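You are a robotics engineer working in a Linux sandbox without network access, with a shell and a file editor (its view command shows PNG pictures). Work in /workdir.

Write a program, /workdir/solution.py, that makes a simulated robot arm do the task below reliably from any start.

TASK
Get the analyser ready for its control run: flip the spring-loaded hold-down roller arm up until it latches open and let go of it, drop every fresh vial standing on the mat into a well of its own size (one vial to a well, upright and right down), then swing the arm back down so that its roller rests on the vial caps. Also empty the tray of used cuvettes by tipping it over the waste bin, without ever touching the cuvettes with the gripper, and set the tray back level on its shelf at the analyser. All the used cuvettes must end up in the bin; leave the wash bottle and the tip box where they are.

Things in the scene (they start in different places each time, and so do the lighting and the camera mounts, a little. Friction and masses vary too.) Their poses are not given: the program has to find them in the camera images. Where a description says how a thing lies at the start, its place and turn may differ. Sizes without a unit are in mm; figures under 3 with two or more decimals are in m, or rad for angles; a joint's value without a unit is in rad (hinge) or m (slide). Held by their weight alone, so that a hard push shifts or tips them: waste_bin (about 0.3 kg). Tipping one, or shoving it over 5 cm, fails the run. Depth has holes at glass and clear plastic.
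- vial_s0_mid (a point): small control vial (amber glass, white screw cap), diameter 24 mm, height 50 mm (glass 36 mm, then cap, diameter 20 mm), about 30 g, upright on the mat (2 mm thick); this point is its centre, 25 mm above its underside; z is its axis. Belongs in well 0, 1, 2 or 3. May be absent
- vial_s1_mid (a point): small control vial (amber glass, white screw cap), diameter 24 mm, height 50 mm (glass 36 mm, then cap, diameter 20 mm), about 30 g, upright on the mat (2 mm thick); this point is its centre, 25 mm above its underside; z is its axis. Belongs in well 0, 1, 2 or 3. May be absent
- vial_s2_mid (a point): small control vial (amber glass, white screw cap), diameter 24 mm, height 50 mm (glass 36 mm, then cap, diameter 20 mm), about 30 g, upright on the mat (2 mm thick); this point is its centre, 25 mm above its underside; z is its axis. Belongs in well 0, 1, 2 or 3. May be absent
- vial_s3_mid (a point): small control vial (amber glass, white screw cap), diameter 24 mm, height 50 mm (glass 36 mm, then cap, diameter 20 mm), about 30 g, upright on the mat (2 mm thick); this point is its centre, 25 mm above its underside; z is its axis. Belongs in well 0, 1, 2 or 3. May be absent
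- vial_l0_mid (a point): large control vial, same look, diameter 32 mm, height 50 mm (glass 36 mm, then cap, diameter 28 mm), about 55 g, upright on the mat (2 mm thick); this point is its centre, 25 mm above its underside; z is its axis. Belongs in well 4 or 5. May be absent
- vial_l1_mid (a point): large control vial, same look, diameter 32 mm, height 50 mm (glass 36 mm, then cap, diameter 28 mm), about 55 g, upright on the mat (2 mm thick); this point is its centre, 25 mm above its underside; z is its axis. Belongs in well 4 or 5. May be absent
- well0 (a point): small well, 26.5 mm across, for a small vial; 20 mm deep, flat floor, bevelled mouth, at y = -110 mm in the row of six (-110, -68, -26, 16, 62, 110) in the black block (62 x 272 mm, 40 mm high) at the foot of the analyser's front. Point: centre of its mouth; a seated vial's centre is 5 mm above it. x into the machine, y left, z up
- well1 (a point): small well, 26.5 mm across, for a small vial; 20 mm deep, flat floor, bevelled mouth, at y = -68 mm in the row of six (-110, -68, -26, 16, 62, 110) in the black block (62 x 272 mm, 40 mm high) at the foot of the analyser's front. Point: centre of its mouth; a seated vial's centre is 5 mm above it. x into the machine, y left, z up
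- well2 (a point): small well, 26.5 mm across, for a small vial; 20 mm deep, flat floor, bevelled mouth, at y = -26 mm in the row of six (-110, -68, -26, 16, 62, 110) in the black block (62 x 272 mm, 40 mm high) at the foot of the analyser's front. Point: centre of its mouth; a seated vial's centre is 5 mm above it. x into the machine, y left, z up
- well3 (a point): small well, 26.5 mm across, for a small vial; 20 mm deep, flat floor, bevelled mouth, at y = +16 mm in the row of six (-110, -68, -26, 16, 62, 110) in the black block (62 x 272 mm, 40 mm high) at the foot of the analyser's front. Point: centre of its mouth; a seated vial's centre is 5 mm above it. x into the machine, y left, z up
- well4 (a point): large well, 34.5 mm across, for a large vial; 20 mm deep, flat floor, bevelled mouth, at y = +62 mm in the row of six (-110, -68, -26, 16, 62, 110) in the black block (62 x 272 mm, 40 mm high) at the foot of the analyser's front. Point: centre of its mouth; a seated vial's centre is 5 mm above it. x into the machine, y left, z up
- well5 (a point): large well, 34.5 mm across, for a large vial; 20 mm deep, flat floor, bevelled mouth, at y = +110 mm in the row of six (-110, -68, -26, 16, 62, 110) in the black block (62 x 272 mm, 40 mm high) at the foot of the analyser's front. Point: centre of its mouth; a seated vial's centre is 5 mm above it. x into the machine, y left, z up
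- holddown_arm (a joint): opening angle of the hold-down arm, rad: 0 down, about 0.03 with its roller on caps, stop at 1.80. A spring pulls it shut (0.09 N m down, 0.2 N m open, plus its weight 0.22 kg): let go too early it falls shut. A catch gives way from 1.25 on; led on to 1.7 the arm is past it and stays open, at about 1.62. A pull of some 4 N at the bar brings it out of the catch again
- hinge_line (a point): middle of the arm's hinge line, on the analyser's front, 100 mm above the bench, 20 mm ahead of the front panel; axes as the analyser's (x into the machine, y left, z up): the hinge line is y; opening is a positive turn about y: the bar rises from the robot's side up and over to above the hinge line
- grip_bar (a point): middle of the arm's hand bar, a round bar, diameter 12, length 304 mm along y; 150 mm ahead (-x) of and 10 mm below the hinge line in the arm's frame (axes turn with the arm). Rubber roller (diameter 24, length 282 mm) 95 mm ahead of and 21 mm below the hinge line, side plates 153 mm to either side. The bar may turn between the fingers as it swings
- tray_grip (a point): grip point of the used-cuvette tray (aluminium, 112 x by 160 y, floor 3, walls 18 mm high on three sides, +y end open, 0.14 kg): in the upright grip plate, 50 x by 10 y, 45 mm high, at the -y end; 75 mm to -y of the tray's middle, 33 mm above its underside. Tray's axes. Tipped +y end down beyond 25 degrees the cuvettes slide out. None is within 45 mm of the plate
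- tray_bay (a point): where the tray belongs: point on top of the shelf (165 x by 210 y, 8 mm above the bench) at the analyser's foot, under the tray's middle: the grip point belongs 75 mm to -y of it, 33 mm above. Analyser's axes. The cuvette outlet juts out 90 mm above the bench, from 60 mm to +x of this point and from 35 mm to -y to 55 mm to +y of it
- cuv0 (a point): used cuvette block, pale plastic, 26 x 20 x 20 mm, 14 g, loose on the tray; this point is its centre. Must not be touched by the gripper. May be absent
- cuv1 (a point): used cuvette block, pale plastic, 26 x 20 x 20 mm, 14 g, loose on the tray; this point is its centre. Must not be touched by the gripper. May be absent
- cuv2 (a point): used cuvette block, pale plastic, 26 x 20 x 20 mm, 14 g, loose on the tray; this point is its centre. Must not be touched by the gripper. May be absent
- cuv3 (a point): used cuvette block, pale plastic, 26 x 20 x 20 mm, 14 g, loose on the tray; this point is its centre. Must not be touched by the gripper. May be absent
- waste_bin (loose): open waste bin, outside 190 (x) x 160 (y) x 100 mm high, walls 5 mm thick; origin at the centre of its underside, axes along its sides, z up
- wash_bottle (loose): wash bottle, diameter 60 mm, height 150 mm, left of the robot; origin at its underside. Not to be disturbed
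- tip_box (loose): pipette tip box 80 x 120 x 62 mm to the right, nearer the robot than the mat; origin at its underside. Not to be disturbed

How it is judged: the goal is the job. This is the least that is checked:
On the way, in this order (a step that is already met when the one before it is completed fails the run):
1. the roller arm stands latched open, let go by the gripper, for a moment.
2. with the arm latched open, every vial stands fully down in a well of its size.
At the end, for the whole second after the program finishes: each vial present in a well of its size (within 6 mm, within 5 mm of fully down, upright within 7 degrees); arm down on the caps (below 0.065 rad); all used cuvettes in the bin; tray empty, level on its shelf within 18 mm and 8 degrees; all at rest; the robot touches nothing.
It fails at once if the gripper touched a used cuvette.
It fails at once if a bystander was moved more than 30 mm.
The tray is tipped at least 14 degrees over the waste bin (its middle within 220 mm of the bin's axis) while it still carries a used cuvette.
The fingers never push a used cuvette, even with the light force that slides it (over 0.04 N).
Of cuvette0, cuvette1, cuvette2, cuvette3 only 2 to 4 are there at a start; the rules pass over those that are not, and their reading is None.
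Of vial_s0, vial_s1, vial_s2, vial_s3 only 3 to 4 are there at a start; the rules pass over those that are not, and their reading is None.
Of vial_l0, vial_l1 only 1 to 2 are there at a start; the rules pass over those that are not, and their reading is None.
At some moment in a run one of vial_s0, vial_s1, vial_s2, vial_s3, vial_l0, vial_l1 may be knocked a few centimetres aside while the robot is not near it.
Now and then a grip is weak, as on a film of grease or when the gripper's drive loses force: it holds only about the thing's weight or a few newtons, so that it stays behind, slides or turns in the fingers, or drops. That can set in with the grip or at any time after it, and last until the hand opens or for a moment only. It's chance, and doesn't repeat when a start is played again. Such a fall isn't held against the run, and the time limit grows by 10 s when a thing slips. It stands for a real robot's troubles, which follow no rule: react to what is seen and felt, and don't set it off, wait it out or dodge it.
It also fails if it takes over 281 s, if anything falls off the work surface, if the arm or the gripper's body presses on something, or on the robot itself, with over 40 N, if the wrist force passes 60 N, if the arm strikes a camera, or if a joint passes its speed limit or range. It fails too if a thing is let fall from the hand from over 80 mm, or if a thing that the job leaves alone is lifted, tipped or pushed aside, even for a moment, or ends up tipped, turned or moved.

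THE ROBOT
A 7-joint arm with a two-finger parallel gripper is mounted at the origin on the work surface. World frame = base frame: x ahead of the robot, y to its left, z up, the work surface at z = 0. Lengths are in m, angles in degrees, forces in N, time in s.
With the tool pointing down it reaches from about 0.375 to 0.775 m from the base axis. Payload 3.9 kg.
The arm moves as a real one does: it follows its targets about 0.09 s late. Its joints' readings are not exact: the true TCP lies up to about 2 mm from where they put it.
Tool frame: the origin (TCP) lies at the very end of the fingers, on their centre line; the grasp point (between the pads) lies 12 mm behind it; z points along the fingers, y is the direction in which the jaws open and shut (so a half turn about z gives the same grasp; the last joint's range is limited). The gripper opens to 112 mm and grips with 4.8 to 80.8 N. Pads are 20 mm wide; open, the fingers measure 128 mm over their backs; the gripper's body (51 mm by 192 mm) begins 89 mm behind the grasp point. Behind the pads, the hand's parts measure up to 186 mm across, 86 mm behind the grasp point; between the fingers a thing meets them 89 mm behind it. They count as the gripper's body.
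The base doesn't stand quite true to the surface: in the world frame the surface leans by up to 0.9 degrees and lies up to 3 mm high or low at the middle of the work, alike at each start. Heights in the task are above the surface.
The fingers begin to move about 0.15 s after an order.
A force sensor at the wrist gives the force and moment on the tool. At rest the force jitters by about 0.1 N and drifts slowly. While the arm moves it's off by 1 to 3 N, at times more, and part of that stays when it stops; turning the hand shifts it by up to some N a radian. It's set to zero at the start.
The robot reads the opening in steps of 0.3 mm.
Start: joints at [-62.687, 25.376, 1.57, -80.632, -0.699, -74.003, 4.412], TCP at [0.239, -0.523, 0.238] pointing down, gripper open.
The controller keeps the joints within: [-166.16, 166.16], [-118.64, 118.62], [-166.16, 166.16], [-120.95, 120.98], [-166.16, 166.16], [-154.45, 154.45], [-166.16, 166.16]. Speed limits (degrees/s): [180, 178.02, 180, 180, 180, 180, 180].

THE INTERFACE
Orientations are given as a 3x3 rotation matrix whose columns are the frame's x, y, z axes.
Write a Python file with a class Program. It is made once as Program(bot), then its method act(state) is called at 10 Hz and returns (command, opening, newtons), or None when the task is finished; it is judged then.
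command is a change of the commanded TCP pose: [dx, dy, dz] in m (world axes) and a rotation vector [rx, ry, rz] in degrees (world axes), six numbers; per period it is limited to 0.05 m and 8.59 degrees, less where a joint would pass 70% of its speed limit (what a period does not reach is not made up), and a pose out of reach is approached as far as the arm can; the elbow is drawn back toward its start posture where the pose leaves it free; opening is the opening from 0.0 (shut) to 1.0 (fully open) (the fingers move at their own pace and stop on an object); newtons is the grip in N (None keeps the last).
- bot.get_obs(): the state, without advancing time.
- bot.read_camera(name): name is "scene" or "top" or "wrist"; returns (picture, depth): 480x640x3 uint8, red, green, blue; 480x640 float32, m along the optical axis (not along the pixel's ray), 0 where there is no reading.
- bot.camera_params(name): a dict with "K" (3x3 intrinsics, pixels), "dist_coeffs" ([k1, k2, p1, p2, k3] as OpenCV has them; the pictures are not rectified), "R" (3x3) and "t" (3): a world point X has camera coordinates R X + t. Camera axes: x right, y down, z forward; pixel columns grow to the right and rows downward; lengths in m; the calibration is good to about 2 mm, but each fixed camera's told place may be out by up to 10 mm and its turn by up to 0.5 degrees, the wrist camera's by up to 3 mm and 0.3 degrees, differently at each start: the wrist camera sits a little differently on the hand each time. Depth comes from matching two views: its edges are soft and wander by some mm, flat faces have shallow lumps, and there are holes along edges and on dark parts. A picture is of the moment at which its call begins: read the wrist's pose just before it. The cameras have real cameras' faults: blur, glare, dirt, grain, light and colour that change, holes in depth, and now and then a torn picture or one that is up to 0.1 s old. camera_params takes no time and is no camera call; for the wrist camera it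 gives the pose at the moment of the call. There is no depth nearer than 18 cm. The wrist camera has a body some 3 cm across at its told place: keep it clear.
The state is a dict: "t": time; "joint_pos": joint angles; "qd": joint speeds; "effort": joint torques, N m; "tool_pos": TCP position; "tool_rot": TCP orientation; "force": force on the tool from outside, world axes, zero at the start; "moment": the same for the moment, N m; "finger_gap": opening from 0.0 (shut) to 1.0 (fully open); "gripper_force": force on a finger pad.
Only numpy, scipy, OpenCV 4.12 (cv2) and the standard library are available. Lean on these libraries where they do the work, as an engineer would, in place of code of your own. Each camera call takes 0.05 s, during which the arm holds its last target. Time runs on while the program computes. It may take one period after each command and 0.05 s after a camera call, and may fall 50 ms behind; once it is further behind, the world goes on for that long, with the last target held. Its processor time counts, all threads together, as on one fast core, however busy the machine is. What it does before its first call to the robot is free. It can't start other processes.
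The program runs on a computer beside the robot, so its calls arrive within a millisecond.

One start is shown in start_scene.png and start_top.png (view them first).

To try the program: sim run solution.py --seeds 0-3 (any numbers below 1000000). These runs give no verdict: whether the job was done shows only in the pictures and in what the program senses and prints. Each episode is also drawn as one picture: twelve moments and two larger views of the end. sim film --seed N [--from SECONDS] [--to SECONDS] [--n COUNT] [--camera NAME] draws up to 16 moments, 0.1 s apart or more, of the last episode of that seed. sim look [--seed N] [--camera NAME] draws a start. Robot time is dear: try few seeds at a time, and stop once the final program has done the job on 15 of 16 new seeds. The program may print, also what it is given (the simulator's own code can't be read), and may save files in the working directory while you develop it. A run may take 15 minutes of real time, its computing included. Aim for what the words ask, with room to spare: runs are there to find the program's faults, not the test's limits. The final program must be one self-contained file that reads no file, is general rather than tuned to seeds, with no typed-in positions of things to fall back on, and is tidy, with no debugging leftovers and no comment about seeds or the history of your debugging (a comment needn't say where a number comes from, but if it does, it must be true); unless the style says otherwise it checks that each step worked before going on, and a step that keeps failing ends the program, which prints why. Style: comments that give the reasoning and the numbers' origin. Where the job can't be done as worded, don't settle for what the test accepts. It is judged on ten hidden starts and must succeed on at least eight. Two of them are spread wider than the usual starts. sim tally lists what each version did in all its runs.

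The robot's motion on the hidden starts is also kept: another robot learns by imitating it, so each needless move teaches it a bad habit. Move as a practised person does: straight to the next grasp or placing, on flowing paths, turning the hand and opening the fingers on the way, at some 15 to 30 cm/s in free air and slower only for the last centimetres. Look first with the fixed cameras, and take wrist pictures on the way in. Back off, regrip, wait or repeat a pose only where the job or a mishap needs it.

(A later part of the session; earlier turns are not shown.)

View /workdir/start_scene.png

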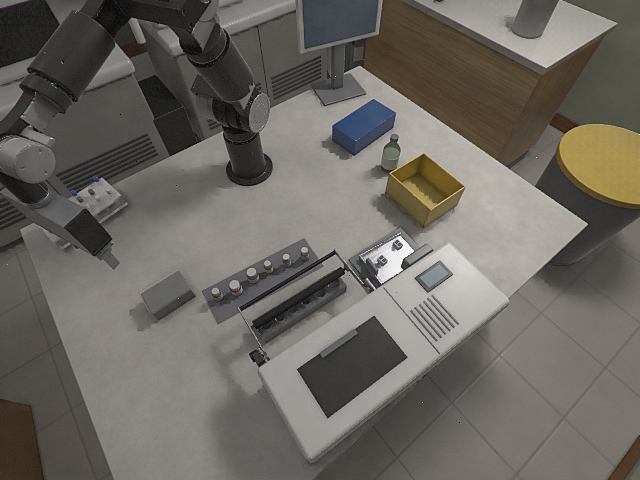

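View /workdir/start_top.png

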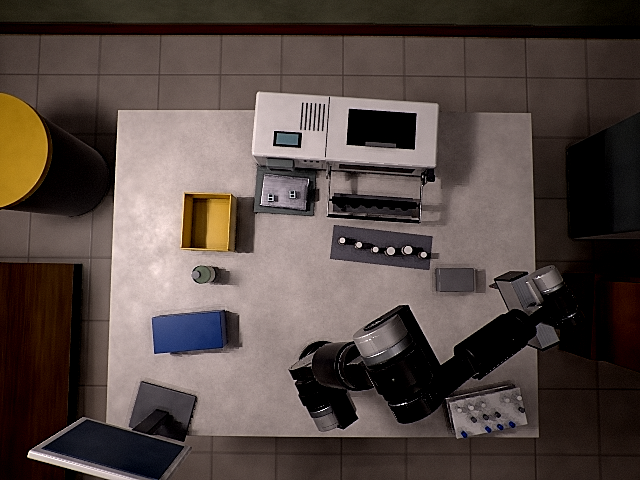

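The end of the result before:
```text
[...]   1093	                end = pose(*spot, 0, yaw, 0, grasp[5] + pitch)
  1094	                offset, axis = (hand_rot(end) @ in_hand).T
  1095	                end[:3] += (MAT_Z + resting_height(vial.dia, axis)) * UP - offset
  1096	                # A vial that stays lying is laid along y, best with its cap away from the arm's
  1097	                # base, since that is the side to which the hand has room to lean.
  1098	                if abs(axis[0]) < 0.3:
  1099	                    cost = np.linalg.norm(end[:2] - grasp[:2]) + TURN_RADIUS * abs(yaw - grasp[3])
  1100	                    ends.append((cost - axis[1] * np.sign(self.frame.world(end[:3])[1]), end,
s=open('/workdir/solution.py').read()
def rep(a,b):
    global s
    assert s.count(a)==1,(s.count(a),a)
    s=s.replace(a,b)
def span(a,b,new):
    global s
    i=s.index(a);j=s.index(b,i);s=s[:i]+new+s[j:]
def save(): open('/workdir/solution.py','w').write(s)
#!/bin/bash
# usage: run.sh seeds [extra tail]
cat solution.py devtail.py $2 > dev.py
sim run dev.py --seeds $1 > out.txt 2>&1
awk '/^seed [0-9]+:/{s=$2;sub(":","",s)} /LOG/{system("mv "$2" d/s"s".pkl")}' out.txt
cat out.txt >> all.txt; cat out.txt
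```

```bash
cd /workdir && sed -n 280,314p solution.py; echo ......; sed -n 824,880p solution.py; echo ......; sed -n '1098,$p' solution.py
```

```bash
cd /workdir && cat L.py devtail.py summ.py; sim tally | tail -30
```

```text
    where = np.array(start, float)
    for blur in blurs:
        near = np.flatnonzero(np.abs(distance(placed(xy, where))) < 4 * blur)
        if len(near) < 30:
            return where, 1.0
        near = near[::len(near) // 2500 + 1]
        p, seen = xy[near], inside[near]
        fit = least_squares(lambda w: expit(-distance(placed(p, w)) / blur) - seen, where,
                            x_scale=[0.01, 0.01, 0.1], ftol=1e-4, max_nfev=8)
        where = fit.x
    return where, np.mean(np.abs(fit.fun) > 0.5)


def find_analyser(view):
    """The analyser's frame as a fixed camera sees it, from the only large flat top at LID_Z."""
    plane = view.set_frame(Frame()).bench_plane()
    if plane is None:
        return None
    bench = Frame().levelled(plane)
    view.set_frame(bench)
    lid = tidy((np.abs(view.z - LID_Z) < 0.012) & (view.x > 0.3), 5)
    found = blobs(lid, 3000, bridge=7)
    if not found:
        return None
    xy = view.on_plane(LID_Z)
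    centre, _, angle = cv2.minAreaRect(xy[found[0]])
    start = [*centre, np.radians((angle + 45) % 90 - 45)]
    where, misfit = fit_outline(xy[::2, ::2].reshape(-1, 2), lid[::2, ::2].ravel(),
                                lambda p: box_distance(p, LID_SIZE), start, (0.008, 0.003))
    return bench.moved(*where).moved(*-LID_CENTRE, 0) if misfit < 0.25 else None


def find_bin(views):
    """(x, y, yaw) of the bin from its yellow walls, taken from all the views together."""
    walls = []
......
    def close_arm(self):
        grasp = bar_pose(LATCHED)
        for _ in range(TRIES):
            # The hand turns only once its body is above the bar, and comes over it from the front.
            here = self.target
            yield from self.move(Leg(pose(here[0] - 0.02, here[1] * 0.8, max(here[2], 0.17), here[3], 0, here[5]), blend=0.06),
                                 Leg(pose(-0.075, here[1] * 0.3, 0.29, -0.9), blend=0.05),
                                 Leg(raised(grasp, 0.058)), end_speed=NEAR, stop=self.open_when_clear(0.046))
            swung = ((yield from self.take(grasp, BAR_DIA, BAR_GRIP, 0.046))
                     and (yield from self.swing(LATCHED, OVER_CAPS)))
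            # A bar still between the pads at the end of the arc is proof that the arm is down.
            swung = swung and abs(self.gap - BAR_DIA) < 0.003 and not self.weak()
            yield from self.leave_bar(0.036)
            if swung or (yield from self.look(raised(bar_pose(0), 0.07), lambda: self.measure_frame(find_bar), still=True)):
                self.note("the arm is down")
                return
        raise Failure("the roller arm cannot be brought down")

    def open_when_clear(self, gap):
        """A hook for move that opens the fingers once they are above the seated vials."""
        def hook():
            if self.tcp[2] > WELL_FLOOR + VIAL_HEIGHT + 0.005:
                self.gap_order = gap
        return hook

    # ---- The vials ----

    def obstacles(self, vial):
        """Everything but this vial, as points."""
        seated = [Vial(np.array([WELL_X, WELL_Y[i], WELL_FLOOR + VIAL_HEIGHT / 2]), WELL_FOR[i]) for i in self.seated]
        others = [vial_points(v) for v in seated + self.loose if v is not vial]
        points = np.vstack([ANALYSER_POINTS, self.clutter, *others])
        return points[np.linalg.norm(points - vial.centre, axis=1) < 0.45]

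    def upright_grasp(self, vial, margin, yaws=np.radians(np.arange(-120, 121, 5))):
        """The grasp on the glass that needs the least turn of the hand from its yaw at the wells.

        Leaning back brings the wrist 6 cm nearer the base, too near for the closest vials; for
        those, and between close neighbours, the hand turns so as to lean sideways.
        """
        if vial.axis[2] < 0.98:
            return None
        points = self.obstacles(vial)
        grasps = [pose(*vial.centre, yaw, 0, TILT) for yaw in yaws]
        for q in sorted(grasps, key=lambda q: abs(q[3]) + 200 * self.strain(q)):
            if self.strain(q) < 0.02 and hand_clearance(q, (vial.dia or LARGE) + 0.010, points) > margin:
                return q
        return None

    def update_loose(self, seen, view):
        """Take in the vials just seen, and forget those whose place is now bare."""
        self.loose = seen + [old for old in self.loose
                             if all(np.linalg.norm(old.centre - v.centre) > 0.020 for v in seen) and not is_gone(view, old)]
        known = len(self.seated) + sum(v.dia is not None for v in self.loose)
        self.vial_count = min(max(self.vial_count, known), len(WELL_Y))

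    def load_vials(self):
......
                if abs(axis[0]) < 0.3:
                    cost = np.linalg.norm(end[:2] - grasp[:2]) + TURN_RADIUS * abs(yaw - grasp[3])
                    ends.append((cost - axis[1] * np.sign(self.frame.world(end[:3])[1]), end,
                                 Vial(end[:3] + offset, vial.dia, axis)))
            for _, end, result in sorted(ends, key=lambda e: e[0]):
                if (clear([end, backed_off(end, 0.07)], width, 0.0)
                        and clear(np.linspace(lifted, at_height(end, lifted[2]), 6), width, 0.04)):
                    return grasp, width, end, result
        return None

    def rescue(self, vial, grasp, width, end, result):
        """Carry out plan_rescue's plan.  Returns False unless the vial is then known to stand on the mat."""
        self.note("picking up a stray vial")
        self.loose = [v for v in self.loose if v is not vial]
        self.gap_order = width + 0.012
        approach = backed_off(grasp, 0.08)
        yield from self.move(Leg(at_height(approach, max(approach[2] + 0.03, 0.15)), 0.2), Leg(approach, 0.2))
        yield from self.find_pose_again()
        held = ((yield from self.take(grasp, width, VIAL_GRIP, width + 0.012))
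                and (yield from self.move(Leg(at_height(grasp, CARRY_Z + 0.01), 0.2), Leg(at_height(end, CARRY_Z + 0.01), 0.2),
                                          Leg(raised(end, 0.015), NEAR), stop=lambda: self.gap < vial.dia - 0.007)))
        if held:
            yield from self.find_pose_again()
            yield from self.press(Leg(raised(end, -0.002), 0.025), newtons=3)
        else:
            yield from self.halt()
        yield from self.let_go(width + 0.012)
        away = backed_off(self.target, 0.07)
        self.way_out = [Leg(away, 0.15), Leg(raised(away, 0.07))]
        if held and result.axis[2] > 0.98:
            self.loose.append(Vial(result.centre, vial.dia))
            return True
        return False

    # ---- The tray ----

    def plan_tipping(self, start):
        """Poses that tip the tray about its lip, which stays 30 mm short of the bin's middle.

        Cuvettes leave the lip at some 0.5 m/s and land 5 cm on, well inside the far wall.  The tray
        is turned only as far as the arm's reach needs, and carried high only past the wash bottle.
        """
        tall = np.vstack([self.clutter, ANALYSER_POINTS])
        tall = tall[(tall[:, 2] > BIN_Z + 0.018) & (tall[:, 1] > BAY[1] - 0.1)]

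        def tipping(yaw, height):
            poses = []
            for angle, z in np.linspace((0, height), (TIP_ANGLE, BIN_Z + 0.010), 5):
                lip = Rotation.from_euler("ZX", [yaw, -angle]).apply([0, PLATE_TO_LIP, -TRAY_GRIP_Z])
                poses.append(pose(*(np.r_[self.bin[:2] - turn2(yaw) @ [0, 0.030], z] - lip), yaw, -angle, TILT))
            return poses

        def room(q):
            p = Rotation.from_euler("ZX", q[3:5]).apply(tall - q[:3], inverse=True)
            return min(box_distance(p - [0, PLATE_TO_MIDDLE, 0], (0.112, 0.160, 0.030)).min(), hand_clearance(q, 0.010, tall))

        options = sorted(product(np.radians(np.arange(-30, 91, 10)), (BIN_Z + 0.022, 0.175)),
                         key=lambda o: abs(o[0]) + 10 * o[1] + 200 * self.strain(tipping(*o)[-1]))
        for poses in (tipping(*option) for option in options):
            if all(room(q) > 0.010 for q in [*np.linspace(at_height(start, poses[0][2]), poses[0], 6), *poses]):
                return poses
        raise Failure("there is no room to tip the tray over the bin")

    def tip_out(self, grasp, lost):
        """Lift the tray out from under the outlet and tip it; False if the grip fails on the way."""
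        drawn = grasp.copy()
        drawn[0] = min(grasp[0], BAY[0] - 0.035)
        poses = self.plan_tipping(drawn)
        # While the tray is still low, a weak grip is reason to put it down; after that the bin is as near.
        lifted = yield from self.move(
            Leg(raised(grasp, 0.02), NEAR, 0.015), Leg(at_height(drawn, 0.07), 0.2), Leg(at_height(drawn, poses[0][2] + 0.005), 0.2, 0.02),
            Leg(poses[0], 0.24), *(Leg(q, 0.14) for q in poses[1:]),
            stop=lambda: lost() or self.weak() and self.target[2] < 0.11)
        if lifted:
            yield from self.hold(5)  # at TIP_ANGLE a cuvette needs about 0.35 s for the tray's length
            self.way_out = [Leg(raised(poses[2], 0.01))]
        return lifted

    def set_down(self, home, lost):
        """Bring the tray down in front of the outlet and in under it, and land it by touch."""
        here = self.target
        front = home - pose(0.035, 0, 0)
        legs = [Leg(at_height(front, max(here[2] - 0.05, 0.15)), blend=0.025)] if here[2] > 0.115 else []
        legs += [Leg(at_height(front, 0.08))] if here[2] > 0.08 else []
        legs += [Leg(raised(home, 0.025), 0.15, 0.015)] if here[2] > home[2] + 0.025 else []
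        if not legs or (yield from self.move(*legs, end_speed=0.08, stop=lost)):
            yield from self.press(Leg(at_height(home, min(here[2], home[2] + 0.012)), 0.08, 0.004),
                                  Leg(raised(home, 0.0005), SLOW), newtons=5)

    def empty_tray(self):
        def lost():
            return self.gap < PLATE_SIZE[1] / 2

        home = pose(BAY[0], BAY[1] - PLATE_TO_MIDDLE, SHELF_Z + TRAY_GRIP_Z, tilt=TILT)
        expected, tipped = home, False
        self.way_out.append(Leg(raised(self.target, 0.10), blend=0.06))
        for attempt in range(TRIES + 2):
            found = yield from self.look(backed_off(expected, 0.125), lambda: find_tray(self.wrist_view(), expected[[0, 1, 3]]),
                                         still=attempt > 0)
            if not found:
                expected = expected + pose(-0.01, 0, 0.02)  # another angle, in case of glare or a longer fall
                continue
            x, y, yaw, z, loaded = np.median(found, axis=0)
            grasp = pose(x, y, z + TRAY_GRIP_Z, yaw, 0, TILT)
            middle = grasp[:2] + turn2(yaw) @ [0, PLATE_TO_MIDDLE]
            to_empty = loaded or not tipped
            if not to_empty and np.linalg.norm(middle - BAY) < 0.012 and abs(yaw) < 0.1 and abs(z - SHELF_Z) < 0.005:
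                self.note("the tray is empty and back on its shelf")
                return
            # 28 mm of opening keeps the inner finger 23 mm from the plate; no cuvette is within 45 mm.
            if (yield from self.take(grasp, PLATE_SIZE[1], TRAY_GRIP, 0.028)):
                if to_empty:
                    tipped = (yield from self.tip_out(grasp, lost)) or tipped
                elif np.linalg.norm(grasp[:2] - home[:2]) > 0.04:
                    yield from self.move(Leg(at_height(grasp, 0.14)), stop=lost)
                else:
                    yield from self.move(Leg(raised(grasp, 0.012), NEAR), stop=lost)
                if not lost():
                    yield from self.set_down(home, lost)
            if lost():
                self.note("the tray has slipped out")
            expected = pose(*self.tcp[:2], home[2], self.target[3], 0, TILT)
            self.way_out = []
            yield from self.let_go(0.028)
        raise Failure("the tray could not be emptied and put back")
```

```text
import pickle,cv2,numpy as np,solution as S
import sys;sys.modules["program"]=S
from u import col
np.set_printoptions(suppress=True,precision=4,linewidth=200)
def load(s):
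    f=open(f'd/s{s}.pkl','rb');D=pickle.load(f)
    if isinstance(D,tuple):
        k,x=D;D=dict(rays={},log=[],pics=[])
        while 1:
            if k=='rays':D[k][x[0]]=x[1]
            else:D[k].append(x)
            try:k,x=pickle.load(f)
            except Exception:break
    for p in D['pics']:
        d=p['depth'] if p['depth'].shape==(480,640) else cv2.imdecode(p['depth'],-1)
        v=S.View(cv2.imdecode(p['rgb'],1),d.astype('f4')/2e4,D['rays'][p['name']],p['rot'],p['eye'])
        p['F']=S.Frame(*p['frame']);p['v']=v.set_frame(p['F'])
    return D
def show(D,a,b,k=1):
    for l in [l for l in D['log'] if a<=l['st']['t']<=b][::k]:
        st=l['st'];print('%.2f'%st['t'],(l['tcp']*1e3).round(1),((l['q'][:3]-l['tcp'])*1e3).round(1),np.degrees(l['q'][3:]).round(0),'F',l['f'].round(1),'gap %.1f gf %.1f'%(st['finger_gap']*112,st['gripper_force']),st['joint_pos'].round(0).astype(int))
def pair(p,lo=-.01,hi=.12): 
    im=np.hstack([p['v'].rgb[:,:,::-1],col(p['v'].z,lo,hi)]).copy();cv2.putText(im,'%.1f'%p['t'],(5,370),0,1,(0,255,255),2);return im
def at(D,t):return min(D['pics'],key=lambda p:abs(p['t']-t))
K=np.array([[422.13333,0,316.56667],[0,422.13333,239.63333],[0,0,1]]);DC=np.array([.043,0,0,0,0])
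def proj(p,X):
    W=p['F'].world(np.asarray(X,float));return cv2.projectPoints((W-p['eye'])@p['rot'].T,np.zeros(3),np.zeros(3),K,DC)[0][:,0]

import pickle as _pk, time as _tm, traceback as _tb
np.set_printoptions(suppress=True, precision=4, linewidth=200)
_P = Program
class Program(_P):
    def __init__(s, bot):
        super().__init__(bot); fn='d/r%d.pkl'%(_tm.time_ns()//1000%10**9); s._f=open(fn,'wb'); print('LO'+'G',fn); s._seen=set()
    def _w(s,k,x): _pk.dump((k,x),s._f); s._f.flush()
    def picture(s, name):
        st=s.bot.get_obs(); v=super().picture(name)
        if name not in s._seen: s._seen.add(name); s._w('rays',(name,s.rays[name]))
        if s._f.tell()<60e6: s._w('pics',dict(name=name,t=st['t'],st=st,rgb=cv2.imencode('.jpg',v.rgb,[1,90])[1],depth=(np.nan_to_num(v.depth)*2e4).clip(0,65535).astype('u2'),rot=v.rot,eye=v.eye,frame=(s.frame.rot,s.frame.origin)))
        return v
    def act(s, st):
        t0=_tm.process_time()
        try: r=super().act(st)
        except Exception: print(_tb.format_exc()); r=None
        s._w('log',dict(st=st,tcp=s.tcp,q=s.target,f=s.force,go=s.gap_order,grip=tuple(s.grip),cpu=_tm.process_time()-t0,loose=[tuple(v) for v in s.loose],seated=set(s.seated)))
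        return r
import sys
from L import *
for s in sys.argv[1:]:
    D=load(s);Lg=D['log'];F=np.array([l['f'] for l in Lg]);out=[]
    # force excursions relative to running median
    from scipy.ndimage import median_filter
    d=np.linalg.norm(F-median_filter(F,(21,1)),axis=1)
    for i in range(1,len(d)-1):
        if d[i]>7 and d[i]>=d[max(0,i-5):i+6].max(): out.append('%.1f:%dN@z%d'%(Lg[i]['st']['t'],d[i],Lg[i]['tcp'][2]*1e3))
    w=[];on=False
    for a,l in zip(Lg,Lg[1:]):
        st=l['st'];x=l['go']==0 and a['go']==0 and .2<st['gripper_force']<.75*l['grip'][0] and abs(st['finger_gap']-a['st']['finger_gap'])<.02
        if x and not on:w.append('%.1f:%.1f/%d'%(st['t'],st['gripper_force'],l['grip'][0]))
        on=x
    q=np.array([l['st']['joint_pos'] for l in Lg])
    print(s,'bumps',out,'weak',w,'q4 %.0f..%.0f q3 %.0f q7 %.0f'%(q[:,3].min(),q[:,3].max(),abs(q[:,2]).max(),abs(q[:,6]).max()))
version 1, cap.py: 8 runs, on seeds 0-7; peak wrist force 0 N, highest fall 0 mm, largest shift of a thing to be left alone 0 mm
version 2, ex.py: 1 runs, on seeds 3; peak wrist force 2 N, highest fall 0 mm, largest shift of a thing to be left alone 0 mm
version 3, dev.py: 1 runs, on seeds 3; peak wrist force 28 N, highest fall 77 mm, largest shift of a thing to be left alone 0 mm
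version 4, dev.py: 4 runs, on seeds 0,2,5-6; peak wrist force 36 N, highest fall 79 mm, largest shift of a thing to be left alone 0 mm
version 5, dev.py: 1 runs, on seeds 0; peak wrist force 2 N, highest fall 0 mm, largest shift of a thing to be left alone 0 mm
version 6, dev.py: 3 runs, on seeds 1,4,6; peak wrist force 46 N, highest fall 82 mm, largest shift of a thing to be left alone 0 mm
version 7, dev.py: 4 runs, on seeds 6-9; peak wrist force 32 N, highest fall 88 mm, largest shift of a thing to be left alone 0 mm
version 8, dev.py: 4 runs, on seeds 10-13; peak wrist force 63 N, highest fall 66 mm, largest shift of a thing to be left alone 0 mm
version 9, dev.py: 1 runs, on seeds 10; peak wrist force 9 N, highest fall 0 mm, largest shift of a thing to be left alone 0 mm
version 10, dev.py: 4 runs, on seeds 11-14; peak wrist force 34 N, highest fall 80 mm, largest shift of a thing to be left alone 0 mm
The program as it stands hasn't run.
```

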